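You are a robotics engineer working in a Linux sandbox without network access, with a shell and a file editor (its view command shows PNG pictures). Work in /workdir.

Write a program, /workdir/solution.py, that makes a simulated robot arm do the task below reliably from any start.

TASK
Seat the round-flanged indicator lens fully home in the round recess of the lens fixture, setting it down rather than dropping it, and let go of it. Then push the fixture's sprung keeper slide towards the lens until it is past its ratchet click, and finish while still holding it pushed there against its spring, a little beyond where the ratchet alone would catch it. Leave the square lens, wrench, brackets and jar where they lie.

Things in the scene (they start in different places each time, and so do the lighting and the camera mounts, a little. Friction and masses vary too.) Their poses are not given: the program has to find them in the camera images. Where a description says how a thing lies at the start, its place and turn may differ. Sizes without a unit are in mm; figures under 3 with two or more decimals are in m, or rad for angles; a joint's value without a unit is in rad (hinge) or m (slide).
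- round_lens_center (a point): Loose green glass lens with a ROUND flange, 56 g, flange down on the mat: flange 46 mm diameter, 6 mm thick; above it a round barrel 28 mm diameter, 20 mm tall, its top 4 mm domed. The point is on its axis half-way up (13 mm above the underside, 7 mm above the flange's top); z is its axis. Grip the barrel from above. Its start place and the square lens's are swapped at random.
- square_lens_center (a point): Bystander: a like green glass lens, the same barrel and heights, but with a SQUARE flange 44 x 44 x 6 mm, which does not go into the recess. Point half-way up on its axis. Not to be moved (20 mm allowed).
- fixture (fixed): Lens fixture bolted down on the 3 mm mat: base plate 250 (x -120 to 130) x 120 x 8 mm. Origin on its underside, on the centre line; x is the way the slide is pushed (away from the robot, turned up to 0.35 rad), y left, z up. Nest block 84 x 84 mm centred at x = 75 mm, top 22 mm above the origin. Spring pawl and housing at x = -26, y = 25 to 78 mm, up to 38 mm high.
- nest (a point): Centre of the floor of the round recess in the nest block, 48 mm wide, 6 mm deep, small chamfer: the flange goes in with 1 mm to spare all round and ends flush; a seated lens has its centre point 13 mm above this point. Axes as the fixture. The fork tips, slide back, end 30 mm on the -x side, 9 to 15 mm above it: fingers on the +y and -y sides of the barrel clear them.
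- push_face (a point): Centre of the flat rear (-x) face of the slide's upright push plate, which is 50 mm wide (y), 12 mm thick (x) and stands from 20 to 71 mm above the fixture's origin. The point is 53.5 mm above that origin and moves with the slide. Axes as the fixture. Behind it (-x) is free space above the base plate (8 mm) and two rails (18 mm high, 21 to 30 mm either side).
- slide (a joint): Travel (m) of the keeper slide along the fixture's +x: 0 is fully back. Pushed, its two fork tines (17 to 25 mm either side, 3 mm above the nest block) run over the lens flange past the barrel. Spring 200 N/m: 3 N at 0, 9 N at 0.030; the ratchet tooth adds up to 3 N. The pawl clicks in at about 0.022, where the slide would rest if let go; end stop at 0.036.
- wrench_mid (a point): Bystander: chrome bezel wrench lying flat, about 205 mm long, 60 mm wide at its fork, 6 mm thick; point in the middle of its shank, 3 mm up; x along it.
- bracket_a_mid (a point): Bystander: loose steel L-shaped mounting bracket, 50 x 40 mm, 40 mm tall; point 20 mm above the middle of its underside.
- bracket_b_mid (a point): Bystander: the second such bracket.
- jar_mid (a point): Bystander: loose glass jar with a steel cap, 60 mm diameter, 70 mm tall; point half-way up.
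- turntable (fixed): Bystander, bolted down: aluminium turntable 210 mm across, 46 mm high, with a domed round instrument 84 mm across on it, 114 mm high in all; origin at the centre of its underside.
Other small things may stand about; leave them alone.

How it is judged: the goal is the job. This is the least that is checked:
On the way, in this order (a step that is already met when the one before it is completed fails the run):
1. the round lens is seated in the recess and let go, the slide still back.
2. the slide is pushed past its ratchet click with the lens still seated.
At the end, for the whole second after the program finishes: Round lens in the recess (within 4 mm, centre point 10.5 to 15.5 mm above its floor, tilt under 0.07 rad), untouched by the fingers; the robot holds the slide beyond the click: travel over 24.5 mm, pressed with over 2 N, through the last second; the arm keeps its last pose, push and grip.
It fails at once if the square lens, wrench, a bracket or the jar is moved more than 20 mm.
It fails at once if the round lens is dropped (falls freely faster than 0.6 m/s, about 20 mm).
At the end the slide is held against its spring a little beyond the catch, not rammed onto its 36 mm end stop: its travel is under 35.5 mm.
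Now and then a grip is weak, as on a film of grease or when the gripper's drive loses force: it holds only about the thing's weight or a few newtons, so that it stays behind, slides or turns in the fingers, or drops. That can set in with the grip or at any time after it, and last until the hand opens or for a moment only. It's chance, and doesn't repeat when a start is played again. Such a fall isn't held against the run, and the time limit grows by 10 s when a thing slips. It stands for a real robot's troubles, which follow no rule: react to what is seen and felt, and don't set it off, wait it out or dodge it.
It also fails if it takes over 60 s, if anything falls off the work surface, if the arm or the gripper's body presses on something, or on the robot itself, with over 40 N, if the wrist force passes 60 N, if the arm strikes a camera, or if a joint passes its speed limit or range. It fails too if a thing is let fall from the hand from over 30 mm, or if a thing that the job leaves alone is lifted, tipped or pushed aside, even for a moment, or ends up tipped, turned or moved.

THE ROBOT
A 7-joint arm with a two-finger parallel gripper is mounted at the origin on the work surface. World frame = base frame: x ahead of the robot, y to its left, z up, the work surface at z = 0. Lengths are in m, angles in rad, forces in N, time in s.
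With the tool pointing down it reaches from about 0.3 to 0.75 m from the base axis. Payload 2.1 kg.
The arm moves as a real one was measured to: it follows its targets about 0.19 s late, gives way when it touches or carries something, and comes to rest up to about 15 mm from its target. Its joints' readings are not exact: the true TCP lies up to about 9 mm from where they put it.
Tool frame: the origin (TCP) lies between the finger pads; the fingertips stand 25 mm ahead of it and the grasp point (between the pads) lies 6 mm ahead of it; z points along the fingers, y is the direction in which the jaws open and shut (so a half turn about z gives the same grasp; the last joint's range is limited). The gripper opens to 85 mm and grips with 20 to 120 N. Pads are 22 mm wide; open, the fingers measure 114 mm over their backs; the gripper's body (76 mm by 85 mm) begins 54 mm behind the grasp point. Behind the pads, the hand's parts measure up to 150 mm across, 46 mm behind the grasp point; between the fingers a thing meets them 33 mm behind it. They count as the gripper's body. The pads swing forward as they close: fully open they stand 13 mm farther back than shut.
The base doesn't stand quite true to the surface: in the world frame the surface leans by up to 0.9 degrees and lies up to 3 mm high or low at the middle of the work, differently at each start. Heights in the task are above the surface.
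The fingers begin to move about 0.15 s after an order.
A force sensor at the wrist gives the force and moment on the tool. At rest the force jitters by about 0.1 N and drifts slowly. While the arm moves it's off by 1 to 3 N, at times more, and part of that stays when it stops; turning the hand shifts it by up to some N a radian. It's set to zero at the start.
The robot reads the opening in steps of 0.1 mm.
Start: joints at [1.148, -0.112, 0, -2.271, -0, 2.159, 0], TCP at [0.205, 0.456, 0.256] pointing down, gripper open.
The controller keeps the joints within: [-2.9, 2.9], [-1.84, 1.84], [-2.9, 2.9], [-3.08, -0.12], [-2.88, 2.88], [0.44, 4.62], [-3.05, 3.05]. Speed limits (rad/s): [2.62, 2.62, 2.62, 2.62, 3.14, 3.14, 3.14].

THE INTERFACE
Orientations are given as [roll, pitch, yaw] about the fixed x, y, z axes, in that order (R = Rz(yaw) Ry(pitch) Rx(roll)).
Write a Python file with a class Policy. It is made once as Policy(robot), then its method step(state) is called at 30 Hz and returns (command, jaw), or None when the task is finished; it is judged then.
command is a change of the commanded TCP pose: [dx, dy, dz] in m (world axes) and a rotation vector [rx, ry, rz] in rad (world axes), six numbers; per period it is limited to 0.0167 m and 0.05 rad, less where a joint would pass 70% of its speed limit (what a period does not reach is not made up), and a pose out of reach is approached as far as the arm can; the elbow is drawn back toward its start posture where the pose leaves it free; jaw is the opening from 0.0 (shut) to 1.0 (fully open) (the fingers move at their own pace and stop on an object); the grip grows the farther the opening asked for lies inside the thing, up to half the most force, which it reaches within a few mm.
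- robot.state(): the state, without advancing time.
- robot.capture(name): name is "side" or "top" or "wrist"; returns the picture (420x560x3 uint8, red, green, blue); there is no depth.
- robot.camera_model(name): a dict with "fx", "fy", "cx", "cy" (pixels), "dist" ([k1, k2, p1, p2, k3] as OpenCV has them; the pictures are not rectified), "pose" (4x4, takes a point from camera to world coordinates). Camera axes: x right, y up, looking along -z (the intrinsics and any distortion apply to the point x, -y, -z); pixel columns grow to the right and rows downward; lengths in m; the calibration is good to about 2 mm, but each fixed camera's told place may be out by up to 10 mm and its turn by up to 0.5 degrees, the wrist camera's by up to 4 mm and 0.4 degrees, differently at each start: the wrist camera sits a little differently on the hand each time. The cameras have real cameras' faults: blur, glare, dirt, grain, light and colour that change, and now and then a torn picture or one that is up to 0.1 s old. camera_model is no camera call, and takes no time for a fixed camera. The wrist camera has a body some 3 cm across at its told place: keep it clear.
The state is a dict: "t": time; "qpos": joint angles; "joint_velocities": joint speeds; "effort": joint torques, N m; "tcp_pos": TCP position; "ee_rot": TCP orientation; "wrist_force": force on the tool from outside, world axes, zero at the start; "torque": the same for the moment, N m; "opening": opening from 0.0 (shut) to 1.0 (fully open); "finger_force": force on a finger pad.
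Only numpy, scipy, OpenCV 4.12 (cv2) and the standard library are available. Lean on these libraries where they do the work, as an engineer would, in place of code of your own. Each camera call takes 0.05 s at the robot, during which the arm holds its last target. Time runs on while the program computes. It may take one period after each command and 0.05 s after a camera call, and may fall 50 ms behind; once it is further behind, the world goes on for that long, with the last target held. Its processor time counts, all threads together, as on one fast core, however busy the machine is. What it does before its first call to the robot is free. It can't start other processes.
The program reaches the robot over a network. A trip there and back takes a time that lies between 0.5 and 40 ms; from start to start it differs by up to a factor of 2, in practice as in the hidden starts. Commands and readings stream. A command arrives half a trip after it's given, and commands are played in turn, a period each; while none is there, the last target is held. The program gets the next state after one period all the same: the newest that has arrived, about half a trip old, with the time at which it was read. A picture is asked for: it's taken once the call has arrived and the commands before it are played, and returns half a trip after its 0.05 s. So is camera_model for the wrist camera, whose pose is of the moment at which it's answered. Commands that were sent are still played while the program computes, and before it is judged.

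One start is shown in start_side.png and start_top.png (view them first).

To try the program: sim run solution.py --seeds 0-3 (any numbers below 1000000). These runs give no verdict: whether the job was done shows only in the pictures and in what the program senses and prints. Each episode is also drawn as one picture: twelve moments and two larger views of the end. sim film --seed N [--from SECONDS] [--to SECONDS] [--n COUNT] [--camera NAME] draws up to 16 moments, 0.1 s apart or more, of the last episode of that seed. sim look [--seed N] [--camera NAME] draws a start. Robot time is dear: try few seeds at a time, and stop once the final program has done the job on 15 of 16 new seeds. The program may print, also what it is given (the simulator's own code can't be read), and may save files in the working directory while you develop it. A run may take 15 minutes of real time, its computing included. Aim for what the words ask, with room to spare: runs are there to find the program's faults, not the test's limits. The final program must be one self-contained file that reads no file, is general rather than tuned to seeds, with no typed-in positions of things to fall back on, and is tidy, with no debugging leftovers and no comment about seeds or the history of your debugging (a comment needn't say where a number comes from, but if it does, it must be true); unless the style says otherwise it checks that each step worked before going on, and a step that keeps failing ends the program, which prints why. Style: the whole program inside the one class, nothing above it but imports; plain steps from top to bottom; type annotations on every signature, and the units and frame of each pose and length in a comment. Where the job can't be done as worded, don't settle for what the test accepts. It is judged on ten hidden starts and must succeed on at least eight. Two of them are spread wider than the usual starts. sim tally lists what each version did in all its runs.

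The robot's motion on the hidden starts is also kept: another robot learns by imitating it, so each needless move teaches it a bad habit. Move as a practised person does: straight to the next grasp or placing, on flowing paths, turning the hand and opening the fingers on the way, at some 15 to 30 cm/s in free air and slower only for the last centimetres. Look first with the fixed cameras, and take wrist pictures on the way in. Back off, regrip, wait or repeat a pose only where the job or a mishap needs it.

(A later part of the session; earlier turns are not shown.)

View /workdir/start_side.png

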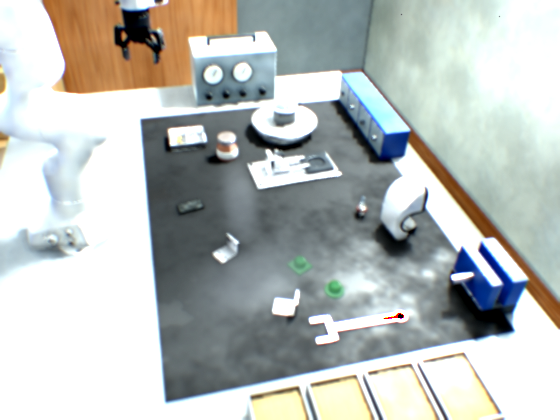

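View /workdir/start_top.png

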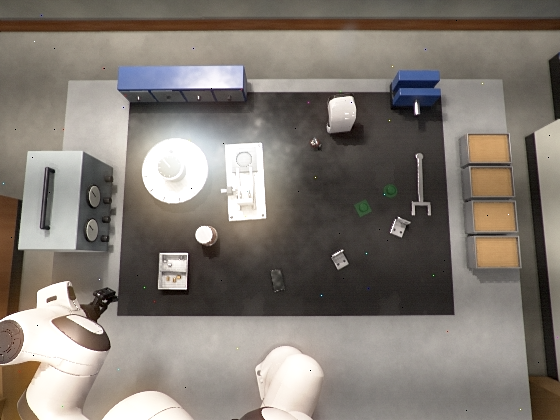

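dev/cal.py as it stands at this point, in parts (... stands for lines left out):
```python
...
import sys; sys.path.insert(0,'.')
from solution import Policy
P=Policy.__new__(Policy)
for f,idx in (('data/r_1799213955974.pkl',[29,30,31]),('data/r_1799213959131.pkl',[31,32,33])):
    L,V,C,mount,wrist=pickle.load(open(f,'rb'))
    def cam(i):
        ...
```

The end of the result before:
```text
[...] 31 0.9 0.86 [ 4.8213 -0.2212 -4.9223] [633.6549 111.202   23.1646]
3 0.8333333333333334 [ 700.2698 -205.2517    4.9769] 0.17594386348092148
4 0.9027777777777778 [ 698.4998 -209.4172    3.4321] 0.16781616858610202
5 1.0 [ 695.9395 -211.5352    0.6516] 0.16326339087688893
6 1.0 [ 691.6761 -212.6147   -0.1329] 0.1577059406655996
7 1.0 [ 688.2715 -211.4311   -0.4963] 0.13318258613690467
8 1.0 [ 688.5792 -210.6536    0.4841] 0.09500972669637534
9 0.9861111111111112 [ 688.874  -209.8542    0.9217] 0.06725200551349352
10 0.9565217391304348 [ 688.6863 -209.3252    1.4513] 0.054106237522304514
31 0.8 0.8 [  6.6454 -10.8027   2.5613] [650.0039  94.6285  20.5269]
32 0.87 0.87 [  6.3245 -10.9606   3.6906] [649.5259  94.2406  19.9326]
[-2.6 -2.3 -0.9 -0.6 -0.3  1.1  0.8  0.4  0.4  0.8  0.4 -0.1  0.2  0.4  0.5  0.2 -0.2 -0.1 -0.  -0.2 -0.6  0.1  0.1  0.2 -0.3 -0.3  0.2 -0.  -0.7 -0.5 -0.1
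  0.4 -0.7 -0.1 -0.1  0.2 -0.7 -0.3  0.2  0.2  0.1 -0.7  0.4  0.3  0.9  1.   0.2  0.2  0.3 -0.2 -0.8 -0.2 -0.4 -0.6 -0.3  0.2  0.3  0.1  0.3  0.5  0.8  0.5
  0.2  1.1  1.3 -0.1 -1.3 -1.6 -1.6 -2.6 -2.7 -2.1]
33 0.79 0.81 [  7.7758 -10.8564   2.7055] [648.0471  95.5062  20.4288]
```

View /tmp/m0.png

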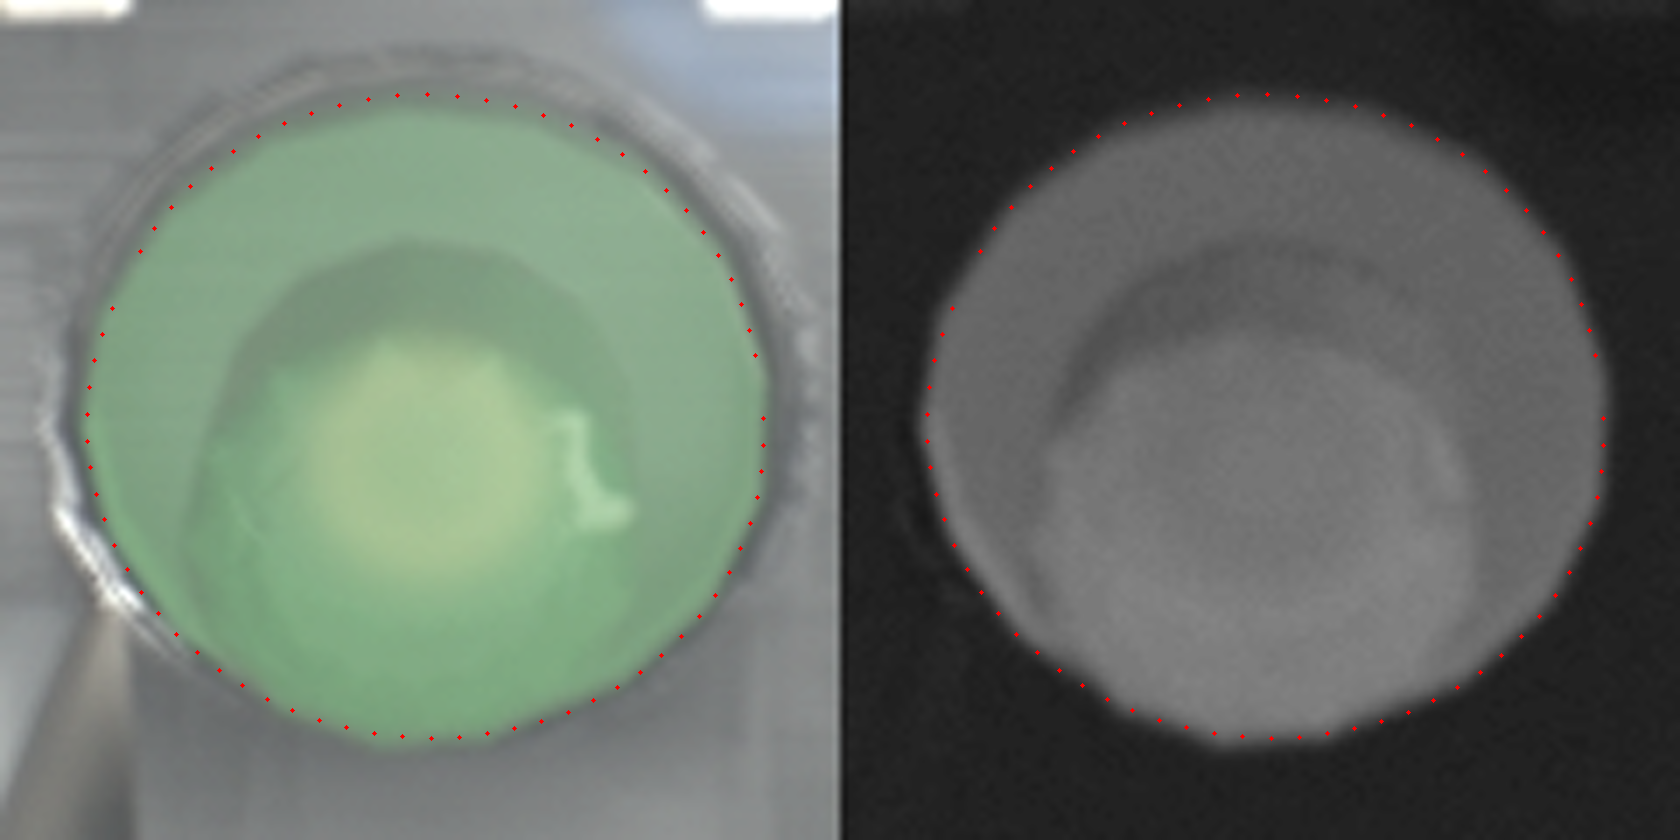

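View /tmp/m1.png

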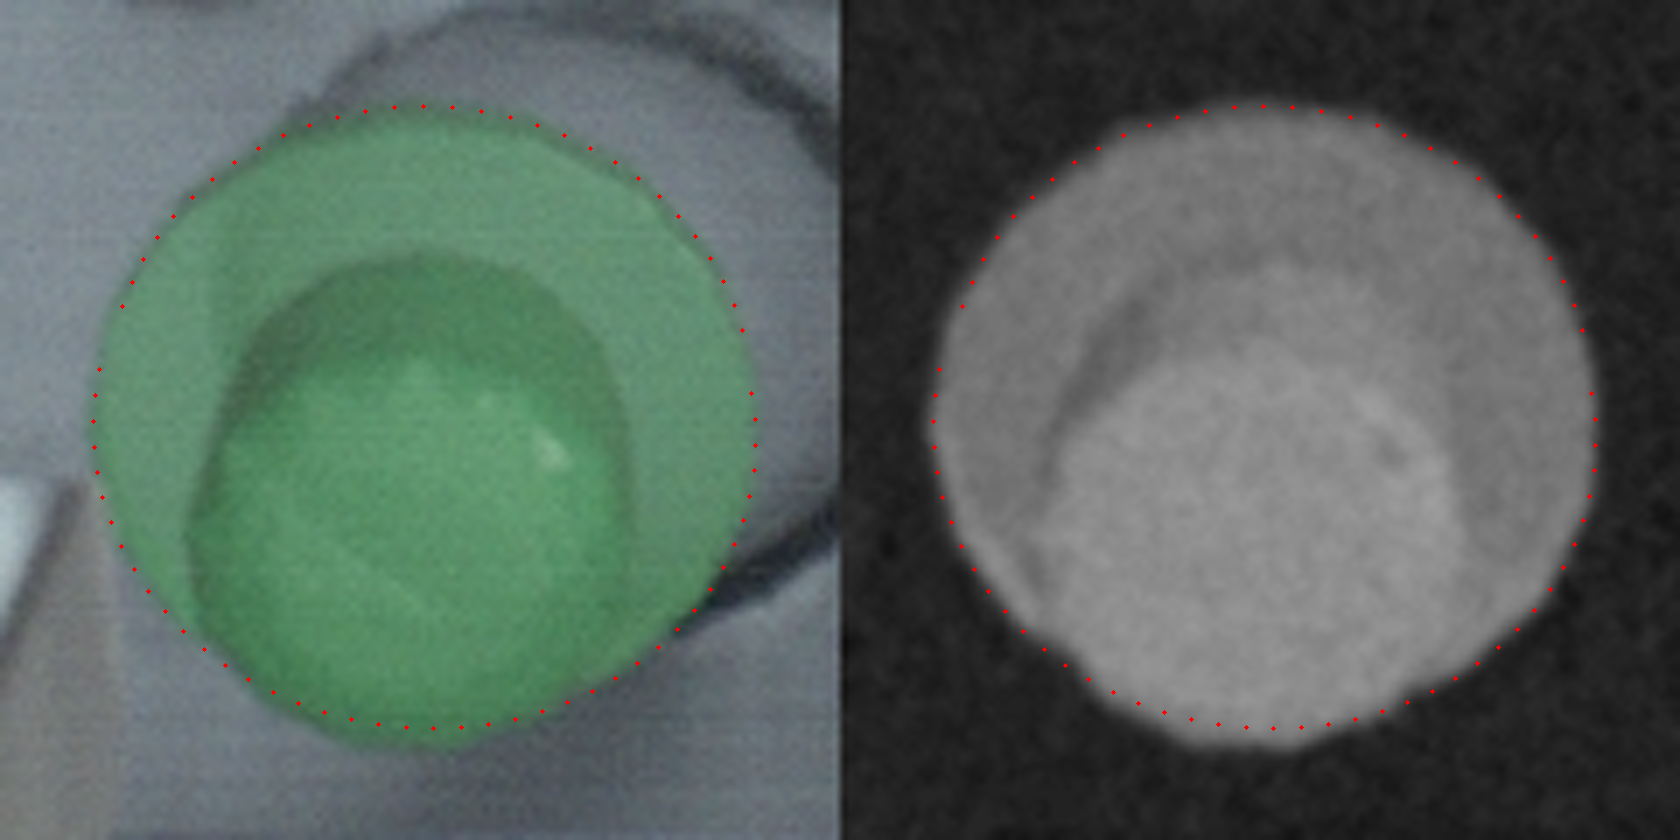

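```bash
cd /workdir; cp solution.py dev/v1_solution.py; cat > solution.py <<'E'
from collections import deque
from typing import Any, Callable, Generator, Iterator, Optional

import cv2
import numpy as np
from scipy.spatial.transform import Rotation


class Policy:
    """Seats the round lens in the fixture's recess, then pushes and holds the keeper slide.

    Lengths are in m, angles in rad, forces in N and times in s.
    A "hand pose" is [x, y, z, roll - pi, pitch, yaw] of the TCP in the world frame.
    A "frame" is a 4x4 matrix that takes a thing's own coordinates to the world frame.
    The lens frame has its origin in the middle of the flange's underside, z up the barrel.
    The steps are generators: each `yield` lets one control period pass.
    """

    # Motion.
    PERIOD = 1 / 30  # s, one command
    BLEND = 0.30  # s, the aim is averaged over this time, which rounds the path's corners
    LAG = 0.23  # s, from a command to the arm's reading
    FAST = 0.26  # m/s, in free air
    TURN = 1.0  # rad/s, of the hand
    BUMP = 25.0  # N, at the wrist: the hand has run into something

    # Hand. Openings are shares of the full 85 mm.
    TIP = 0.0245  # m, tool z of the fingertips when nearly shut
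    JAW_CLEAR = 0.62  # 12 mm of room on either side of the barrel
    JAW_GRIP = 0.10  # well inside the barrel, so the fingers close up if the lens is lost
    BARREL = (0.17, 0.37)  # openings that mean the barrel is between the pads

    # Lens frame, m.
    GRIP_HEIGHT = 0.0115  # z of the fingertips on the barrel
    RINGS = np.array([[0.0227, 0.001], [0.0227, 0.006], [0.0138, 0.022], [0.010, 0.0243]])  # visible (radius, z)

    # Fixture frame, m.
    NEST = np.array([0.075, 0.0, 0.016])  # middle of the recess's floor
    TOUCH_X = -0.091  # x of the TCP when the shut fingers meet the push plate, slide back
    TRAVEL = 0.029  # of the slide at the end: the click is at 0.022, the end stop at 0.036
    EDGES = [  # mm, the +y half: from, to, direction of the brighter side, number of samples
        ((-117, 60, 8), (127, 60, 8), (0, -1), 36),  # base plate, side
        ((-120, 2, 8), (-120, 57, 8), (1, 0), 8),  # base plate, rear
        ((130, 2, 8), (130, 42, 8), (-1, 0), 8),  # base plate, front
        ((37, 42, 22), (108, 42, 22), (0, 1), 14),  # nest block, side
        ((117, 2, 22), (117, 39, 22), (1, 0), 8),  # nest block, front
        ((45, 19, 31), (45, 23, 31), (-1, 0), 6),  # fork tine, tip
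        ((35, 25, 31), (43, 25, 31), (0, -1), 3),  # fork tine, side
    ]

    # World frame, m.
    MAT = 0.003  # z of the mat's top
    CARRY = 0.088  # of the carried flange over the mat: above the push plate, the jar and small things
    MAP_CORNER = np.array([0.20, -0.52])  # (x, y) of the first cell of the map of the reachable surface
    MAP_CELL = 0.002
    MAP_SIZE = (520, 350)  # cells along y and along x

    def __init__(self, robot: Any) -> None:
        self.robot = robot
        self.state = robot.state()
        self.wrist = robot.camera_model("wrist")
        self.jaw = 1.0
        self.aim = self.hand_pose(self.state)  # hand pose that the steps steer
        self.sent = self.aim.copy()  # hand pose that the commands so far add up to
        self.trim = np.zeros(6)  # added to the aim to cancel the arm's sag and friction
        self.trimmed = np.ones(6)  # 1 for each axis of the hand pose whose trim may change
        self.mount = np.linalg.inv(self.hand_frame(self.aim)) @ self.wrist["pose"]  # camera to tool frame
        self.clock, self.dt, self.last_look = 0.0, self.PERIOD, -1.0
        self.trail = deque([np.r_[self.clock, self.aim]], maxlen=45)  # (time, aim)
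        self.forces = deque([self.state["wrist_force"]], maxlen=15)  # N, world axes
        self.fixture = self.lens = self.square = np.eye(4)  # frames, set by the survey
        self.held = np.zeros(3)  # m, the gripped lens's origin in the tool frame
        self.clutter = np.zeros(self.MAP_SIZE[::-1], np.float32)  # map, above zero where things stand
        self.lens_fixes, self.fixture_fixes, self.held_fixes = (deque(maxlen=n) for n in (3, 3, 5))
        self.seat_votes: list[bool] = []
        self.steps = self.run()

    def step(self, state: dict) -> Optional[tuple[np.ndarray, float]]:
        self.dt = float(np.clip(state["t"] - self.state["t"], 0.5 * self.PERIOD, 3 * self.PERIOD))
        self.clock += self.dt
        self.state = state
        self.forces.append(state["wrist_force"])
        try:
            next(self.steps)
        except StopIteration:
            return None
        except RuntimeError as reason:
            print(f"Stopped: {reason}.")
            return None
        return self.servo(), self.jaw

    # ------------------------------------------------------------------ the job

    def run(self) -> Iterator[None]:
        self.survey()
        yield from self.fly_to_lens()
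        for _ in range(4):
            trouble = yield from self.grip_lens()
            trouble = trouble or (yield from self.carry_lens())
            trouble = trouble or (yield from self.seat_lens())
            trouble = trouble or (yield from self.let_go())
            if not trouble:
                break
            print(f"At {self.state['t']:.1f} s {trouble}.")
            yield from self.find_lens_again()
        else:
            raise RuntimeError("the lens is not seated after four tries")
        yield from self.go_behind_slide()
        yield from self.push_slide()

    def survey(self) -> None:
        """Finds the fixture and both lenses with the fixed cameras."""
        top, side = self.robot.camera_model("top"), self.robot.camera_model("side")
        picture = np.mean([self.robot.capture("top") for _ in range(4)], axis=0, dtype=np.float32)
        self.fixture = self.find_fixture(picture, top)
        self.clutter = self.clutter_map(picture, top)
        second_view = self.green_map(self.robot.capture("side").astype(np.float32), side)
        from_top = self.green_map(picture, top)
        backing = np.clip(cv2.dilate(second_view, np.ones((31, 31))), 2.0, None)
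        spots = self.peaks(from_top * np.sqrt(backing), 2)
        spots.sort(key=lambda spot: self.cornerness(picture, top, spot))
        self.lens, self.square = (self.frame(np.r_[spot, self.MAT]) for spot in spots)

    def fly_to_lens(self) -> Iterator[None]:
        """Flies over the round lens, opening the fingers, and checks its shape with the wrist camera."""
        self.jaw = self.JAW_CLEAR
        self.yaw = self.grip_yaw()  # rad, world
        seen_from_top = self.lens[:3, 3].copy()  # m, world

        def short_of_lens() -> np.ndarray:
            goal = self.over_lens(0.125)
            return goal + self.level_step(goal, self.aim, 0.06)

        yield from self.move(short_of_lens, self.FAST, self.watch_lens)
        yield from self.move(lambda: self.over_lens(0.08), 0.2, self.watch_lens)
        yield from self.wait(lambda: len(self.lens_fixes) > 0, 1.2, self.watch_lens)
        if not self.lens_fixes:
            yield from self.find_lens_again()
        shift = self.lens[:3, 3] - seen_from_top  # m, world: the top camera's error, much the same nearby
        if np.linalg.norm(shift) < 0.045:
            self.fixture, self.square = (self.frame(shift) @ thing for thing in (self.fixture, self.square))

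    def grip_lens(self) -> Generator[None, None, str]:
        """Comes down round the barrel and closes the fingers. Returns what went wrong, or ''."""
        self.jaw = self.JAW_CLEAR
        yield from self.move(lambda: self.over_lens(0.035), 0.15, self.watch_lens)
        yield from self.move(lambda: self.over_lens(0.012), 0.06, self.watch_lens)
        for raised in (0.0, 0.005):  # m, world z: a second, higher try if the pads caught the flange

            def ready() -> bool:
                miss = self.state["tcp_pos"] - self.over_lens(raised)[:3]  # m, world
                return np.hypot(*miss[:2]) < 0.004 and -0.0015 < miss[2] < 0.003

            self.jaw = self.JAW_CLEAR
            yield from self.move(lambda: self.over_lens(raised), 0.03, self.watch_lens)
            if not (yield from self.wait(ready, 2.0)):
                return "the hand could not get down round the lens"
            self.jaw = self.JAW_GRIP
            yield from self.wait(lambda: self.state["opening"] < self.BARREL[1], 0.9)
            if self.state["opening"] < self.BARREL[1]:
                break
        else:
            return "the fingers closed on something wider than the barrel"
        yield from self.wait(lambda: self.state["finger_force"] > 15.0, 0.25)
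        self.held = self.apply(np.linalg.inv(self.hand_frame(self.hand_pose(self.state))), self.lens[:3, 3])
        self.held_fixes.clear()
        return "" if self.holding() else "the fingers closed on nothing"

    def carry_lens(self) -> Generator[None, None, str]:
        """Lifts the lens and brings it over the recess in one arc. Returns what went wrong, or ''."""
        start = self.aim.copy()
        far = np.linalg.norm((self.over_nest(0.0) - start)[:2]) > 0.06
        level = self.over_nest(self.CARRY - self.NEST[2])[2]  # m, world z of the TCP while carrying

        def at_level(pose: np.ndarray, towards: np.ndarray, distance: float) -> np.ndarray:
            return np.r_[pose[:2], level, pose[3:]] + self.level_step(pose, towards, distance)

        if far:
            legs = [
                (lambda: np.r_[start[:2], level - 0.02, start[3:]], 0.2),
                (lambda: at_level(start, self.over_nest(0.0), 0.03), self.FAST),
                (lambda: at_level(self.over_nest(0.0), start, 0.04), self.FAST),
                (lambda: self.over_nest(0.05), 0.15),
            ]
        else:
            legs = [(lambda: np.r_[start[:2], self.over_nest(0.03)[2], start[3:]], 0.1)]
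        for goal, speed in legs + [(lambda: self.over_nest(0.026), 0.07), (lambda: self.over_nest(0.008), 0.028)]:
            for _ in self.move(goal, speed, self.watch_carry):
                if not self.holding():
                    return "the lens slipped out of the fingers"
                yield
        if not (yield from self.wait(lambda: len(self.fixture_fixes) > 1, 1.5, self.watch_carry)):
            raise RuntimeError("the wrist camera does not show the fixture")
        return ""

    def seat_lens(self) -> Generator[None, None, str]:
        """Sets the lens down with a light press, sliding it in if it meets the rim. Returns what went wrong, or ''."""
        unloaded = np.median(self.forces, axis=0)[2]  # N, world z
        self.trimmed[2] = 0.0
        begun, touched, home = self.clock, np.inf, 0
        while home < 3 and self.clock - begun < 7.0 and self.holding():
            press = self.force()[2] - unloaded  # N
            height = self.state["tcp_pos"][2] - self.over_nest(0.0)[2]  # m, of the flange over the floor
            if press > 2.0:
                touched = min(touched, self.clock)
            home = home + 1 if press > 2.5 and height < 0.003 else 0
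            stuck = max(self.clock - touched - 1.5, 0.0)  # s: a lens that stays on the rim is slid in a spiral
            spiral = min(0.0015 * stuck, 0.004) * np.array([np.cos(3.5 * stuck), np.sin(3.5 * stuck)])  # m, world
            sink = np.clip(0.004 * (4.5 - press), -0.01, 0.02) * self.dt  # m
            goal = self.over_nest(-0.015)
            self.aim = np.r_[goal[:2] + spiral, max(self.aim[2] - sink, goal[2]), goal[3:]]
            yield
            self.glance(self.watch_carry)
        self.trimmed[2] = 1.0
        if not self.holding():
            return "the lens slipped out of the fingers"
        if touched == np.inf:
            raise RuntimeError("the lens never touched the fixture")
        return ""

    def let_go(self) -> Generator[None, None, str]:
        """Opens the fingers, rises towards the slide and looks at the seat. Returns what went wrong, or ''."""
        self.aim = np.r_[self.state["tcp_pos"] + [0.0, 0.0, 0.004], self.aim[3:]]  # takes the press off
        self.jaw = self.JAW_CLEAR
        self.trimmed[:] = 0.0
        if not (yield from self.wait(lambda: self.state["opening"] > self.BARREL[1], 1.5)):
            raise RuntimeError("the fingers do not open")
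        self.trimmed[:] = 1.0
        self.seat_votes.clear()
        yield from self.move(lambda: self.over_fixture(0.070, 0.068), 0.18)
        yield from self.move(lambda: self.over_fixture(-0.02, 0.092), 0.2, self.watch_seat)
        yield from self.wait(lambda: any(self.seat_votes) or len(self.seat_votes) > 3, 1.5, self.watch_seat)
        return "" if any(self.seat_votes) else "the lens is not lying flat in the recess"

    def find_lens_again(self) -> Iterator[None]:
        """After a mishap: looks for the lens, from higher up if need be, and moves over it."""
        here = np.r_[self.state["tcp_pos"], self.aim[3:]]
        self.aim, self.jaw = here.copy(), self.JAW_CLEAR
        self.lens_fixes.clear()
        yield from self.wait(lambda: self.state["opening"] > 0.5, 1.0)
        for height in (0.0, 0.15, 0.28):  # m, world z of the TCP
            yield from self.move(lambda: np.r_[here[:2], max(here[2], height), here[3:]], 0.2)
            if (yield from self.wait(lambda: len(self.lens_fixes) > 1, 0.8, self.watch_surface)):
                break
        else:
            raise RuntimeError("the round lens is nowhere to be seen standing on its flange")
        self.yaw = self.grip_yaw()
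        if np.linalg.norm(self.lens[:2, 3] - self.aim[:2]) > 0.02:
            above = max(self.aim[2], 0.115)  # m, world z of the TCP: fingertips over the push plate
            yield from self.move(lambda: np.r_[self.aim[:2], above, self.aim[3:]], 0.2)
            yield from self.move(lambda: self.over_lens(0.08), 0.2, self.watch_lens)

    def go_behind_slide(self) -> Iterator[None]:
        """Hops over the push plate, shutting the fingers, and comes down behind it."""
        self.jaw = 0.0
        yield from self.move(lambda: self.over_fixture(self.TOUCH_X - 0.016, 0.090), 0.2, self.watch_fixture)
        yield from self.move(lambda: self.over_fixture(self.TOUCH_X - 0.016, 0.066), 0.15, self.watch_fixture)
        yield from self.move(lambda: self.over_fixture(self.TOUCH_X - 0.010, 0.046), 0.08, self.watch_fixture)

    def push_slide(self) -> Iterator[None]:
        """Feels for the push plate, then pushes it the wanted travel, counted from the touch."""
        unloaded = np.median(self.forces, axis=0)  # N, world axes
        ahead = self.fixture[:3, 0].copy()  # unit vector, world

        def pushing() -> float:
            return max(float((unloaded - self.force()) @ ahead) - 2.0, 2.0 * self.state["finger_force"])  # N

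        def touching() -> bool:
            return self.to_fixture(self.state["tcp_pos"])[0] > self.TOUCH_X - 0.009 and pushing() > 1.5

        def watch_until_near() -> None:
            if self.to_fixture(self.state["tcp_pos"])[0] < self.TOUCH_X - 0.009:
                self.watch_fixture()

        for _ in self.move(lambda: self.over_fixture(self.TOUCH_X + 0.03, 0.046), 0.03, watch_until_near):
            if touching():
                break
            yield
        else:
            raise RuntimeError("the fingers did not meet the push plate")
        touch = self.state["tcp_pos"]  # m, world

        # The arm is a soft spring and the slide jumps at the click, so the aim slows as the travel grows.
        self.trimmed[:] = 0.0
        begun, there = self.clock, 0
        while there < 8:
            travel = float((self.state["tcp_pos"] - touch) @ ahead)  # m
            short = self.TRAVEL - travel
            there = there + 1 if -0.003 < short < 0.0015 else 0
            if not there:
                self.aim[:3] += ahead * self.dt * np.sign(short) * np.clip(1.3 * abs(short), 0.007, 0.035)
            if self.clock - begun > 8.0 or pushing() > self.BUMP:
                raise RuntimeError(f"the slide is stuck at a travel of {1000 * travel:.0f} mm")
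            yield
        if pushing() < 3.0:
            raise RuntimeError("the slide does not press back on the fingers")
        print(f"Done: lens seated, slide held at {1000 * travel:.1f} mm with {pushing():.0f} N.")

    # ------------------------------------------------------------------ where the hand goes

    def over_lens(self, height: float) -> np.ndarray:
        """Hand pose `height` (m) above the grip on the loose lens."""
        return np.r_[self.lens[:3, 3] + [0.0, 0.0, self.GRIP_HEIGHT + self.TIP + height], 0.0, 0.0, self.yaw]

    def over_nest(self, height: float) -> np.ndarray:
        """Hand pose that holds the flange's underside `height` (m) above the recess's floor."""
        turn = np.array([0.0, 0.0, self.heading(self.fixture)])
        lens = self.apply(self.hand_frame(np.r_[0.0, 0.0, 0.0, turn]), self.held)  # m, world axes, from the TCP
        return np.r_[self.apply(self.fixture, self.NEST) + [0.0, 0.0, height] - lens, turn]

    def over_fixture(self, x: float, z: float) -> np.ndarray:
        """Hand pose with the fingertips at (x, 0, z) (m, fixture frame)."""
        return np.r_[self.apply(self.fixture, np.array([x, 0.0, z + self.TIP])), 0.0, 0.0, self.heading(self.fixture)]

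    def grip_yaw(self) -> float:
        """Hand yaw (rad, world) near the fixture's that keeps the fingers clear of the lens's neighbours."""
        yaws = self.heading(self.fixture) + np.linspace(-1.2, 1.2, 25)
        if np.all(np.abs(self.to_fixture(self.lens[:3, 3])[:2]) < [0.13, 0.06]):
            return float(yaws[12])
        x, y = np.meshgrid(np.linspace(-0.022, 0.022, 12), np.linspace(-0.064, 0.064, 65))  # m, tool frame
        room = np.clip((0.072 - np.abs(y)) / 0.02, 0.0, 1.0) * (np.abs(y) > 0.032)  # what the fingers need
        costs = []
        for yaw in yaws:
            spots = complex(*(self.lens[:2, 3] - self.MAP_CORNER)) + (x + 1j * y) * np.exp(1j * yaw)
            cells = np.dstack([spots.imag, spots.real]) / self.MAP_CELL
            costs.append(np.sum(room * self.sample(self.clutter, cells)) + 8.0 * abs(yaw - yaws[12]))
        return float(yaws[np.argmin(costs)])

    @staticmethod
    def level_step(pose: np.ndarray, towards: np.ndarray, length: float) -> np.ndarray:
        """Change of a hand pose by at most `length` (m, world), level, towards another hand pose."""
        way = (towards - pose)[:2]
        return np.r_[way * length / max(np.linalg.norm(way), length), np.zeros(4)]

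    # ------------------------------------------------------------------ moving and feeling

    def move(self, goal: Callable[[], np.ndarray], speed: float, watch: Optional[Callable[[], None]] = None) -> Iterator[None]:
        """Runs the aim at `speed` (m/s) to a hand pose, which `watch` may correct on the way."""
        while True:
            gap = goal() - self.aim
            time_left = max(np.linalg.norm(gap[:3]) / speed, np.linalg.norm(gap[3:]) / self.TURN, self.dt)
            self.aim = self.aim + gap * self.dt / time_left
            arrived = time_left <= self.dt
            yield
            if np.linalg.norm(self.force()) > self.BUMP:
                raise RuntimeError("the hand has run into something")
            self.glance(watch)
            if arrived:
                return

    def wait(self, done: Callable[[], bool], patience: float, watch: Optional[Callable[[], None]] = None) -> Generator[None, None, bool]:
        """Keeps the aim until `done`, for at most `patience` (s). Returns whether it came about."""
        end = self.clock + patience
        while not done() and self.clock < end:
            yield
            self.glance(watch)
        return bool(done())

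    def glance(self, watch: Optional[Callable[[], None]]) -> None:
        """Calls `watch` unless a wrist picture was taken a moment ago."""
        if watch and self.clock - self.last_look > 0.2:
            watch()

    def servo(self) -> np.ndarray:
        """The command (m and rad, world axes) that makes the arm follow the blended aim."""
        self.trail.append(np.r_[self.clock, self.aim])
        wanted, due = self.blended(0.0), self.blended(self.LAG)
        speed = np.linalg.norm((wanted - due)[:3]) / self.LAG  # m/s
        error = self.trimmed * (due - self.hand_pose(self.state)) / (1.0 + (speed / 0.07) ** 2)
        limit = np.repeat([0.025, 0.1], 3)  # m and rad
        self.trim = np.clip(self.trim + 2.5 * self.dt * error, -limit, limit)
        change = wanted + self.trim + 0.3 * error - self.sent
        change /= max(1.0, np.linalg.norm(change[:3]) / 0.0165, np.linalg.norm(change[3:]) / 0.048)
        turn = self.hand_frame(self.sent + change)[:3, :3] @ self.hand_frame(self.sent)[:3, :3].T
        self.sent = self.sent + change
        return np.r_[change[:3], Rotation.from_matrix(turn).as_rotvec()]

    def blended(self, age: float) -> np.ndarray:
        """The aim (a hand pose) averaged over the blend time that ended `age` (s) ago."""
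        times, *axes = np.array(self.trail).T
        window = self.clock - age - np.linspace(0.0, self.BLEND, 10)
        return np.array([np.interp(window, times, axis).mean() for axis in axes])

    def force(self) -> np.ndarray:
        """Wrist force (N, world axes) over the last tenth of a second."""
        return np.mean(list(self.forces)[-3:], axis=0)

    def holding(self) -> bool:
        return self.state["opening"] > self.BARREL[0]

    # ------------------------------------------------------------------ the wrist camera

    def look(self) -> tuple[np.ndarray, dict]:
        """A wrist picture and its camera model, with the hand's frame and opening at that moment."""
        before = self.robot.state()
        picture = self.robot.capture("wrist").astype(np.float32)
        after = self.robot.state()
        self.last_look = self.clock
        back = min(1.0, 0.05 / max(after["t"] - before["t"], 1e-3))  # it is taken as the call's 0.05 s begin
        hand = self.hand_frame(back * self.hand_pose(before) + (1.0 - back) * self.hand_pose(after))
        return picture, dict(self.wrist, pose=hand @ self.mount, hand=hand, opening=after["opening"])

    def watch_lens(self) -> None:
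        """Corrects the place of the loose lens, and turns to the other lens if that is the round one."""
        if np.linalg.norm(self.state["tcp_pos"][:2] - self.lens[:2, 3]) > 0.17:
            return
        picture, camera = self.look()
        if not self.fix_lens(picture, camera, self.lens) and not self.lens_fixes:
            first_choice = self.lens
            if self.fix_lens(picture, camera, self.square):
                if np.linalg.norm((self.lens - first_choice)[:2, 3]) > 0.05:
                    self.square = first_choice
                    self.yaw = self.grip_yaw()

    def watch_surface(self) -> None:
        """Looks for the round lens among all that is green in the wrist camera's view."""
        picture, camera = self.look()
        for spot in self.peaks(self.green_map(picture, camera), 3):
            on_nest = np.linalg.norm(self.to_fixture(np.r_[spot, self.MAT])[:2] - self.NEST[:2]) < 0.05
            guess = self.frame(np.r_[spot, self.fixture[2, 3] + (0.02 if on_nest else 0.0)])
            if np.linalg.norm(spot - self.square[:2, 3]) > 0.035 and self.fix_lens(picture, camera, guess, 0.2):
                return

    def fix_lens(self, picture: np.ndarray, camera: dict, guess: np.ndarray, lean: float = 0.0) -> bool:
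        """Takes the place of a round lens near the frame `guess` from a picture. Returns whether there is one."""
        lens, share = self.fit_lens(picture, camera, guess, 0.02 if self.lens_fixes else 0.045, max(lean, self.lean))
        if share > 0.75:
            self.lens_fixes.append(lens[:3, 3])
            self.lens = self.frame(np.median(self.lens_fixes, axis=0))
            self.lean = max(lean, self.lean)
        return share > 0.75

    lean = 0.0

    def watch_carry(self) -> None:
        """Near the recess, measures the lens in the hand and the fixture in the same picture."""
        if np.linalg.norm(self.to_fixture(self.state["tcp_pos"])[:2] - self.NEST[:2]) > 0.13:
            return
        picture, camera = self.look()
        self.fix_fixture(picture, camera)
        guess = camera["hand"] @ self.frame(self.held, (np.pi, 0.0, 0.0))
        lens, share = self.fit_lens(picture, camera, guess, 0.01, 0.0, 25)
        if share > 0.6:
            self.held_fixes.append(self.apply(np.linalg.inv(camera["hand"]), lens[:3, 3]))
            self.held = np.median(self.held_fixes, axis=0)

    def watch_seat(self) -> None:
        """Once the fingers are above the lens, votes on whether it lies flat on the recess's floor."""
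        if self.to_fixture(self.state["tcp_pos"])[2] - self.TIP < 0.036:
            return
        picture, camera = self.look()
        fixture = self.fix_fixture(picture, camera)
        lens, share = self.fit_lens(picture, camera, fixture @ self.frame(self.NEST), 0.008, 0.1, sunk=True)
        offset = self.apply(np.linalg.inv(fixture), lens[:3, 3]) - self.NEST  # m, fixture frame
        lean = np.linalg.norm(np.cross(lens[:3, 2], fixture[:3, 2]))  # rad
        self.dbg_seat = (offset, lean, share)
        self.seat_votes.append(bool(share > 0.7 and np.hypot(*offset[:2]) < 0.003 and offset[2] < 0.003 and lean < 0.08))

    def watch_fixture(self) -> None:
        self.fix_fixture(*self.look())

    def fix_fixture(self, picture: np.ndarray, camera: dict) -> np.ndarray:
        """Corrects the fixture's frame from a picture. Returns the frame as this picture shows it."""
        points = np.vstack([np.linspace(a, b, n) for a, b, _, n in self.EDGES]) / 1000  # m, fixture frame
        bright = np.vstack([np.tile([*side, 0.0], (n, 1)) for _, _, side, n in self.EDGES])
        points, bright = (np.vstack([half, half * [1, -1, 1]]) for half in (points, bright))
        guess = self.frame(self.fixture[:3, 3], (0.0, 0.0, self.heading(self.fixture)))
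        doubt = np.array([0.02, 0.02, 0.01, 0.02, 0.02, 0.05, 0.5])
        reach = 0.014 if len(self.fixture_fixes) > 1 else 0.035  # m
        gray = cv2.cvtColor(picture, cv2.COLOR_RGB2GRAY)
        fixture, share = self.fit_edges(gray, camera, guess, points, bright, reach, doubt, 40)
        if share < 0.7:
            return self.fixture
        self.fixture_fixes.append(np.r_[self.apply(fixture, self.NEST), Rotation.from_matrix(fixture[:3, :3]).as_rotvec()])
        nest = np.median(self.fixture_fixes, axis=0)  # m and rad, world
        self.fixture = self.frame(nest[:3], nest[3:]) @ self.frame(-self.NEST)
        return fixture

    def fit_lens(self, picture: np.ndarray, camera: dict, guess: np.ndarray, reach: float, lean: float, least: int = 50, sunk: bool = False) -> tuple[np.ndarray, float]:
        """Fits the round lens's outline, which may lean by about `lean` (rad); a `sunk` flange hides its wall."""
        eye = self.apply(np.linalg.inv(guess), camera["pose"][:3, 3])  # m, lens frame
        angles = np.linspace(0.0, 2 * np.pi, 72, endpoint=False)
        out = np.c_[np.cos(angles), np.sin(angles), np.zeros(72)]
        radius, height = self.RINGS[int(sunk):].T
        extent = (radius - (out @ eye)[:, None]) / (eye[2] - height)  # how far out each ring appears
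        ring = np.argmax(extent, axis=1)
        points = radius[ring, None] * out + np.outer(height[ring], [0.0, 0.0, 1.0])  # m, lens frame
        doubt = np.array([0.02, 0.02, 0.01, lean + 1e-4, lean + 1e-4, 1e-4, 0.01])
        return self.fit_edges(self.greenness(picture), camera, guess, points, -out, reach, doubt, least)

    def fit_edges(self, channel: np.ndarray, camera: dict, guess: np.ndarray, points: np.ndarray, bright: np.ndarray, reach: float, doubt: np.ndarray, least: int) -> tuple[np.ndarray, float]:
        """Fits a thing's edges to a picture. Returns its frame and the share of visible edge points that fit.

        `points` (m) and `bright` (directions to their brighter side) are in the thing's own frame. It is
        sought within `reach` (m, world x and y) of the frame `guess`. `doubt` is the guess's spread: three
        shifts (m) and three turns (rad) in world axes, and the bloom of bright areas (pixels). Fewer than
        `least` visible points lower the share.
        """

        def changed(change: np.ndarray) -> np.ndarray:
            return self.frame(guess[:3, 3] + change[:3], change[3:6]) @ self.frame(-guess[:3, 3]) @ guess

        def pixels(change: np.ndarray, nudge: Any = 0.0) -> np.ndarray:
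            return self.project(camera, self.apply(changed(change), points + nudge))

        # Each edge's normal in the picture, and how the edge moves along it with each unknown.
        change = np.zeros(7)
        start = pixels(change)
        along = pixels(change, 1e-3 * np.cross(bright, [0.0, 0.0, 1.0])) - start
        normal = along[:, ::-1] * [1, -1] / np.linalg.norm(along, axis=1, keepdims=True)
        normal *= np.sign(np.sum(normal * (pixels(change, 1e-3 * bright) - start), axis=1, keepdims=True))
        flow = np.stack([(pixels(1e-3 * unit) - start) / 1e-3 for unit in np.eye(6)], axis=-1)
        jacobian = np.c_[np.einsum("nk,nkj->nj", normal, flow), -np.ones(len(points))]
        clear = self.clear_view(camera)

        # Coarse: the level shift that puts the most contrast across the edges.
        soft = cv2.GaussianBlur(channel, (0, 0), 2.5)
        shifts = np.mgrid[-reach:reach + 1e-6:0.002, -reach:reach + 1e-6:0.002].reshape(2, -1)
        where = start[:, None] + (flow[:, :, :2] @ shifts).transpose(0, 2, 1)
        rise = self.sample(soft, where + 2 * normal[:, None]) - self.sample(soft, where - 2 * normal[:, None])
        contrast = np.sign(rise) * np.sqrt(np.abs(rise)) * self.sample(clear, where)
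        change[:2] = shifts[:, np.argmax(contrast.sum(axis=0))]

        # Fine: the steepest rise along each normal, then reweighted least squares, over narrowing spans.
        sharp = cv2.GaussianBlur(channel, (0, 0), 0.9)
        for span in (10, 5, 3):  # pixels
            here, linearised = pixels(change), np.r_[change[:6], 0.0]
            seen = self.sample(clear, here[None])[0] > 0.99
            if seen.sum() < least / 2:
                return guess, 0.0
            offsets = np.arange(-span - 1, span + 1.1, 0.5)
            profile = self.sample(sharp, here[:, None] + offsets[None, :, None] * normal[:, None])
            rise = profile[:, 2:] - profile[:, :-2]
            peak = 1 + np.argmax((rise * np.exp(-0.5 * (offsets[1:-1] / span) ** 2))[:, 1:-1], axis=1)
            low, top, high = (rise[np.arange(len(rise)), peak + k] for k in (-1, 0, 1))
            found = offsets[peak + 1] + 0.5 * np.clip(0.5 * (high - low) / np.maximum(2 * top - low - high, 1e-6), -1, 1)
            usable = seen & (top > max(0.8, 0.15 * np.percentile(top[seen], 75)))
            for scale in span * np.array([0.7, 0.5, 0.4, 0.4]):
                miss = found - jacobian @ (change - linearised)
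                weighted = jacobian.T * usable / (1.0 + (miss / scale) ** 2) ** 2
                change = change + np.linalg.solve(weighted @ jacobian + np.diag(doubt**-2), weighted @ miss - change / doubt**2)
        fitting = usable & (np.abs(found - jacobian @ (change - linearised)) < 1.3)
        self.dbg = (here + normal * found[:, None], pixels(change), seen, fitting, miss, change, clear)
        return changed(change), float(fitting.sum() / max(seen.sum(), least))

    def clear_view(self, camera: dict) -> np.ndarray:
        """Mask of a wrist picture: 1 where neither the fingers nor the picture's border are in the way."""
        clear = np.pad(np.ones((412, 552), np.float32), 4)
        half = 0.0425 * camera["opening"] - 0.003  # m, tool y of a pad's face, less a margin
        tip = 0.026 - 0.013 * camera["opening"] ** 3  # m, tool z
        pad = [(x, y, z) for x in (-0.009, 0.014) for y, z in ((half, tip), (half + 0.015, tip), (half, -0.03), (half + 0.023, -0.015))]
        links = [(x, y, z) for x in (-0.016, 0.0) for y, z in ((half, tip - 0.04), (half + 0.025, tip - 0.038), (0.08, -0.04), (half, -0.05))]
        for part in (pad, links):  # m, tool frame
            for side in (-1, 1):
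                corners = self.project(camera, self.apply(camera["hand"], np.array(part) * [1, side, 1]))
                cv2.fillConvexPoly(clear, cv2.convexHull(corners.round().astype(np.int32)), 0)
        return clear

    # ------------------------------------------------------------------ maps of the work surface

    def surface_map(self, image: np.ndarray, camera: dict, height: float) -> np.ndarray:
        """An image laid on the level plane at `height` (m, world z); rows run along x and columns along y."""
        cell, (x, y) = self.MAP_CELL, self.MAP_CORNER
        plane = np.array([[0.0, cell, x], [cell, 0.0, y], [0.0, 0.0, height], [0.0, 0.0, 1.0]])
        rays = (np.diag([1, -1, -1, 1]) @ np.linalg.inv(camera["pose"]) @ plane)[:3]
        maps = cv2.initUndistortRectifyMap(self.intrinsics(camera), camera["dist"], np.linalg.inv(rays), np.eye(3), self.MAP_SIZE, cv2.CV_32FC1)
        return cv2.remap(image, *maps, cv2.INTER_LINEAR)

    def find_fixture(self, picture: np.ndarray, camera: dict) -> np.ndarray:
        """The fixture's frame, from the bright 250 x 120 mm rectangle of its base plate."""
        gray = self.surface_map(cv2.cvtColor(picture, cv2.COLOR_RGB2GRAY), camera, self.MAT + 0.008)
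        view = cv2.pyrDown(np.log(gray + 20.0))  # cells of 4 mm
        size = view.shape[::-1]
        best, fixture = 0.0, np.eye(4)
        for yaw in np.arange(-0.66, 0.67, 0.03):  # rad, world
            turn = cv2.getRotationMatrix2D((size[0] / 2, size[1] / 2), -np.degrees(yaw), 1.0)
            turned = cv2.warpAffine(view, turn, size, borderMode=cv2.BORDER_REPLICATE)
            across, along = cv2.Sobel(turned, -1, 1, 0), cv2.Sobel(turned, -1, 0, 1)
            strength = cv2.magnitude(across, along) + 0.3
            across, along = cv2.blur(across / strength, (1, 61)), cv2.blur(along / strength, (29, 1))
            sides = np.array([np.roll(across, 15, 1), -np.roll(across, -15, 1), np.roll(along, 30, 0), -np.roll(along, -32, 0)])
            _, score, _, cell = cv2.minMaxLoc((sides.mean(axis=0) + sides.min(axis=0)) / 2)
            if score > best:
                origin = self.MAP_CORNER + 2 * self.MAP_CELL * (cv2.invertAffineTransform(turn) @ [*cell, 1])[::-1]  # m, world
                best, fixture = score, self.frame(np.r_[origin, self.MAT], (0.0, 0.0, yaw))
        if best < 0.45:
            raise RuntimeError("the top camera does not show the fixture")
        return fixture

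    def green_map(self, picture: np.ndarray, camera: dict) -> np.ndarray:
        """Map that peaks at green patches of a lens's size."""
        green = self.greenness(picture)
        view = self.surface_map(green - np.median(green[::4, ::4]), camera, self.MAT + 0.006)
        return cv2.GaussianBlur(view, (0, 0), 5) - cv2.GaussianBlur(view, (0, 0), 11)

    def clutter_map(self, picture: np.ndarray, camera: dict) -> np.ndarray:
        """Map that is 1 on the outlines of things and 0 on the bare mat."""
        gray = self.surface_map(cv2.cvtColor(picture, cv2.COLOR_RGB2GRAY), camera, self.MAT + 0.015)
        view = cv2.GaussianBlur(np.log(gray + 20.0), (0, 0), 1.5)
        slope = cv2.magnitude(cv2.Sobel(view, -1, 1, 0), cv2.Sobel(view, -1, 0, 1))
        return np.clip(slope / 0.3 - 1.0, 0.0, 1.0)

    def peaks(self, scores: np.ndarray, count: int) -> list[np.ndarray]:
        """The (x, y) (m, world) of a map's highest peaks, at least 40 mm apart."""
        spots = []
        for _ in range(count):
            cell = cv2.minMaxLoc(scores)[3]
            cv2.circle(scores, cell, 20, 0, -1)
            spots.append(self.MAP_CORNER + self.MAP_CELL * np.array(cell[::-1]))
        return spots

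    def cornerness(self, picture: np.ndarray, camera: dict, spot: np.ndarray) -> float:
        """Four-fold part of the outline of the lens at `spot` (m, world): near 0 if round, near 0.1 if square."""
        offsets = np.mgrid[-40:41, -40:41].reshape(2, -1).T / 1000  # m, world x and y
        where = self.project(camera, np.c_[spot + offsets, np.full(len(offsets), self.MAT + 0.005)])
        patch = self.sample(self.greenness(picture), where[None])[0]
        ray = offsets @ [1, 1j]
        patch -= np.median(patch[abs(ray) > 0.033])
        patch /= max(np.median(patch[abs(ray) < 0.019]), 1.0)
        ring = np.exp(-(((abs(ray) - 0.0245) / 0.004) ** 2))
        return float(abs(np.sum(ring * patch * np.exp(4j * np.angle(ray)))) / ring.sum())

    # ------------------------------------------------------------------ pictures and geometry

    @staticmethod
    def greenness(picture: np.ndarray) -> np.ndarray:
        return cv2.transform(picture, np.array([[-0.5, 1.0, -0.5]]))

    @staticmethod
    def sample(image: np.ndarray, where: np.ndarray) -> np.ndarray:
        """An image's values at a grid of (column, row) places."""
        return cv2.remap(image, where.astype(np.float32), None, cv2.INTER_LINEAR, borderMode=cv2.BORDER_REPLICATE)

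    @staticmethod
    def intrinsics(camera: dict) -> np.ndarray:
        return np.array([[camera["fx"], 0.0, camera["cx"]], [0.0, camera["fy"], camera["cy"]], [0.0, 0.0, 1.0]])

    def project(self, camera: dict, points: np.ndarray) -> np.ndarray:
        """Pixels (column, row) of points (m, world)."""
        ahead = self.apply(np.linalg.inv(camera["pose"]), points) * [1, -1, -1]  # m, OpenCV's camera axes
        return cv2.projectPoints(ahead, np.zeros(3), np.zeros(3), self.intrinsics(camera), camera["dist"])[0][:, 0]

    def to_fixture(self, point: np.ndarray) -> np.ndarray:
        """A point (m, world) in the fixture frame (m)."""
        return self.apply(np.linalg.inv(self.fixture), point)

    @staticmethod
    def apply(frame: np.ndarray, points: np.ndarray) -> np.ndarray:
        """Points (m) taken through a 4x4 transform."""
        return points @ frame[:3, :3].T + frame[:3, 3]

    @staticmethod
    def frame(position: np.ndarray, turn: Any = (0.0, 0.0, 0.0)) -> np.ndarray:
        """4x4 transform from a position (m) and a rotation vector (rad), both in the outer frame."""
        frame = np.eye(4)
        frame[:3, :3], frame[:3, 3] = cv2.Rodrigues(np.array(turn, float))[0], position
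        return frame

    @staticmethod
    def heading(frame: np.ndarray) -> float:
        """Yaw (rad, world) of a frame's x axis."""
        return float(np.arctan2(frame[1, 0], frame[0, 0]))

    @staticmethod
    def hand_pose(state: dict) -> np.ndarray:
        """The hand pose (m and rad, world) that a state reports."""
        roll, pitch, yaw = state["ee_rot"]
        return np.r_[state["tcp_pos"], roll % (2 * np.pi) - np.pi, pitch, yaw]

    def hand_frame(self, pose: np.ndarray) -> np.ndarray:
        """The tool frame of a hand pose (m and rad, world)."""
        return self.frame(pose[:3], Rotation.from_euler("xyz", pose[3:] + [np.pi, 0.0, 0.0]).as_rotvec())
E
cat > dev/cal.py <<'E'
from u import *
import sys; sys.path.insert(0,'.')
from solution import Policy
from collections import deque
P=Policy.__new__(Policy)
for f,idx in (('data/r_1799213955974.pkl',[29,30,31,32]),('data/r_1799213959131.pkl',[31,32,33])):
    L,V,C,mount,wrist=pickle.load(open(f,'rb'))
    def cam(i):
        n,im,a,b,_=C[i]; w=(b['t']-.05-a['t'])/(b['t']-a['t']); H=P.hand_frame((1-w)*P.hand_pose(a)+w*P.hand_pose(b)); return im.astype('f4'),dict(wrist,pose=H@mount,hand=H,opening=b['opening'])
    for v in V:
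        im,c=cam(v['i'])
        if v['n']<150 and v['i']<11:
            p,s=P.fit_lens(im,c,v['pose'],.01,0); print(v['i'],round(s,2),(p[:3,3]*1e3).round(1),c['hand'][2,3])
        elif v['n']<150:
            h=P.apply(np.linalg.inv(v['cam']['hand']),v['pose'][:3,3]); p,s=P.fit_lens(im,c,c['hand']@P.frame(h,(np.pi,0,0)),.01,0,25); print(v['i'],'held',round(s,2),P.dbg[2].sum(),(P.apply(np.linalg.inv(c['hand']),p[:3,3])*1e3).round(1),(p[:3,3]*1e3).round(1))
        elif v['i']<34:
            P.fixture=v['pose'];P.fixture_fixes=deque([]); F=P.fix_fixture(im,c); print('      F',v['i'],(P.dbg[3].sum()/P.dbg[2].sum()).round(2),(P.apply(F,P.NEST)*1e3).round(1),P.dbg[5][3:].round(3))
            if v['i'] in idx:
                p,s2=P.fit_lens(im,c,F@P.frame(P.NEST),.015,.1,sunk=True); X=np.linalg.inv(F)@p; print('  seat',round(s2,2),((X[:3,3]-P.NEST)*1e3).round(1),X[:2,2])
E
python3 dev/cal.py
```

```text
3 0.5 [ 626.6 -134.8    5.2] 0.1776383648089172
4 0.82 [ 622.6 -135.4    6.2] 0.16876630632860168
5 1.0 [ 621.8 -141.     1.2] 0.1619107863321972
6 1.0 [ 617.6 -141.     1.4] 0.151205417210353
7 1.0 [ 616.2 -140.     2.4] 0.12197547386202459
8 1.0 [ 616.5 -139.5    3.6] 0.08712098503029424
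9 1.0 [ 616.5 -138.9    3.4] 0.06193522887553781
10 0.99 [ 616.5 -138.4    2.6] 0.04987466954709025
11 held 0.91 46 [-1.2 -1.  29.6] [ 618.5 -136.3    2.4]
12 held 0.89 46 [-1.  -1.1 29.7] [ 618.5 -137.     2.5]
13 held 0.96 46 [-0.9 -0.9 30.8] [ 623.8 -140.3   16. ]
14 held 0.87 46 [-0.9 -0.9 30.4] [ 627.6 -134.3   52.6]
15 held 0.96 46 [-1.4 -0.7 28.8] [630.1 -92.4  73.4]
16 held 0.94 47 [-1.2 -0.6 28.9] [632.8 -25.5  72.8]
17 held 0.94 48 [-0.9 -0.5 29.4] [632.8  36.8  73.1]
      F 17 0.82 [630.5 111.5  21.6] [-0.004 -0.016 -0.001  0.542]
18 held 0.96 46 [-1.  -0.6 29.4] [632.1  92.7  79.8]
      F 18 0.81 [634.  108.6  23.1] [ 0.01  -0.018 -0.     0.072]
19 held 0.85 47 [-0.9 -0.9 29.5] [629.1 123.   76.8]
      F 19 0.78 [635.2 109.2  22. ] [ 0.001 -0.025 -0.001 -0.228]
20 held 0.93 46 [-1.  -1.1 29.6] [623.4 120.7  57.5]
      F 20 0.95 [635.4 109.9  21.9] [ 0.002 -0.027  0.001 -0.21 ]
21 held 0.89 46 [-0.4 -1.  30.5] [626.6 117.1  43. ]
      F 21 0.95 [635.2 109.9  21.8] [ 0.001 -0.024  0.001 -0.181]
22 held 0.89 46 [-1.  -0.9 29.9] [631.4 113.9  37. ]
      F 22 0.96 [634.6 109.9  22. ] [ 0.002 -0.023 -0.001 -0.152]
23 held 1.0 46 [-1.  -1.  29.8] [635.3 109.6  32.7]
      F 23 0.95 [634.3 109.9  22. ] [ 0.002 -0.023 -0.002 -0.191]
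24 held 0.93 46 [-1.2 -0.9 29.4] [636.4 108.4  28.7]
      F 24 0.95 [634.1 110.   21.9] [ 0.002 -0.022  0.    -0.261]
25 held 0.96 46 [-1.2 -1.  29.4] [636.3 109.5  24.3]
      F 25 0.92 [634.1 110.1  21.8] [ 0.    -0.024  0.001 -0.145]
26 held 0.93 46 [-1.  -1.  29.7] [636.9 109.7  23. ]
      F 26 0.93 [634.1 110.1  21.9] [ 0.    -0.024  0.002 -0.156]
27 held 0.91 46 [-1.3 -1.  29.4] [636.6 109.8  23.2]
      F 27 0.93 [634.  110.1  21.8] [ 0.    -0.024  0.001 -0.158]
      F 28 0.93 [634.1 110.1  21.8] [-0.    -0.024  0.001 -0.169]
      F 29 0.93 [634.4 110.2  22.4] [ 0.001 -0.024  0.002 -0.096]
  seat 0.98 [ 0.3 -0.1  2.1] [-0.0065  0.0244]
      F 30 0.98 [633.7 109.9  23. ] [ 0.005 -0.019 -0.    -0.174]
  seat 0.99 [ 0.8 -0.1  1.3] [-0.0135  0.0312]
      F 31 0.95 [633.5 111.3  23.3] [ 0.001 -0.027  0.001 -0.039]
  seat 1.0 [-0.3 -0.   2.7] [-0.001   0.0139]
      F 32 0.71 [631.  114.6  21.4] [ 0.005 -0.011  0.     0.092]
  seat 0.56 [ 3.8 -0.6  6.2] [-0.0137  0.0814]
      F 33 0.89 [633.9 117.1  21.9] [-0.002 -0.01   0.001  0.015]
3 0.99 [ 698.2 -204.1    6.6] 0.17594386348092148
4 1.0 [ 696.8 -208.6    5.1] 0.16781616858610202
5 1.0 [ 693.6 -210.9    4.7] 0.16326339087688893
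6 1.0 [ 690.  -212.6    4.3] 0.1577059406655996
7 1.0 [ 687.2 -211.8    3.1] 0.13318258613690467
8 1.0 [ 687.5 -211.     3.6] 0.09500972669637534
9 1.0 [ 687.7 -210.2    3.6] 0.06725200551349352
10 0.97 [ 687.4 -209.8    3.9] 0.054106237522304514
11 held 0.95 43 [-2.   2.6 31.8] [ 690.1 -213.4    5.3]
12 held 0.98 43 [-2.2  2.6 31.6] [ 688.9 -213.7    5.1]
13 held 0.98 43 [-1.8  2.7 32.7] [ 693.1 -215.6   20.1]
14 held 0.98 43 [-1.8  2.8 32.6] [ 694.7 -208.3   56.5]
15 held 1.0 42 [-2.   2.9 32. ] [ 685.8 -165.3   72.3]
16 held 0.93 42 [-1.7  2.9 33. ] [672.2 -97.7  72.2]
17 held 0.98 42 [-1.9  3.  32.2] [658.7 -35.2  75.5]
18 held 1.0 42 [-1.7  3.1 32.5] [645.5  23.9  79.4]
      F 18 0.81 [645.8  94.5  18.9] [-0.01  -0.001  0.002 -0.008]
19 held 0.98 42 [-1.8  2.9 32.4] [633.3  81.1  83.2]
      F 19 0.82 [649.9  93.2  20.6] [-0.006 -0.007 -0.001 -0.106]
20 held 0.98 42 [-1.7  2.9 32.5] [629.5 110.7  84.2]
      F 20 0.8 [651.9  94.1  20.7] [-0.005 -0.007 -0.    -0.326]
21 held 0.98 43 [-1.8  2.7 32. ] [632.4 106.4  75.3]
      F 21 0.85 [651.2  94.6  20.7] [-0.003 -0.014  0.001 -0.352]
22 held 0.98 43 [-2.   2.7 31.9] [635.3 101.1  54.4]
      F 22 0.94 [650.9  94.7  19.8] [-0.006 -0.011  0.    -0.309]
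23 held 1.0 43 [-1.9  2.8 32.4] [641.8  99.1  42.6]
      F 23 0.94 [650.3  94.6  20.1] [-0.007 -0.007 -0.002 -0.314]
24 held 0.98 43 [-1.9  2.6 32.2] [648.   96.   37.3]
      F 24 0.94 [650.2  94.3  19.9] [-0.009 -0.008 -0.003 -0.513]
25 held 1.0 43 [-2.   2.7 31.9] [650.7  93.   32.3]
      F 25 0.94 [649.8  94.4  19.9] [-0.009 -0.009 -0.002 -0.488]
26 held 1.0 43 [-2.1  2.7 31.9] [650.7  92.6  27.5]
      F 26 0.93 [649.7  94.5  19.8] [-0.01  -0.01  -0.001 -0.418]
27 held 0.98 43 [-1.9  2.8 32.1] [651.7  92.8  25.5]
      F 27 0.93 [649.7  94.6  19.9] [-0.01  -0.01   0.    -0.433]
28 held 1.0 43 [-1.7  2.7 32.5] [653.9  93.2  24.8]
      F 28 0.93 [649.5  94.5  19.8] [-0.011 -0.009 -0.    -0.409]
      F 29 0.89 [649.2  94.4  19. ] [-0.011 -0.007 -0.001 -0.238]
      F 30 0.91 [649.5  94.6  19.6] [-0.013 -0.011 -0.    -0.202]
      F 31 0.85 [649.9  94.6  20.5] [-0.013 -0.011  0.    -0.304]
  seat 0.93 [  3.  -11.1   9.4] [-0.0984  0.0973]
      F 32 0.91 [649.4  94.2  20.1] [-0.012 -0.007 -0.    -0.36 ]
  seat 0.97 [  3.4 -10.8   8.2] [-0.0628  0.0755]
      F 33 0.71 [647.8  95.4  21.2] [-0.009 -0.007 -0.    -0.375]
  seat 0.95 [  1.9 -10.5   9.3] [-0.0356  0.032 ]
```

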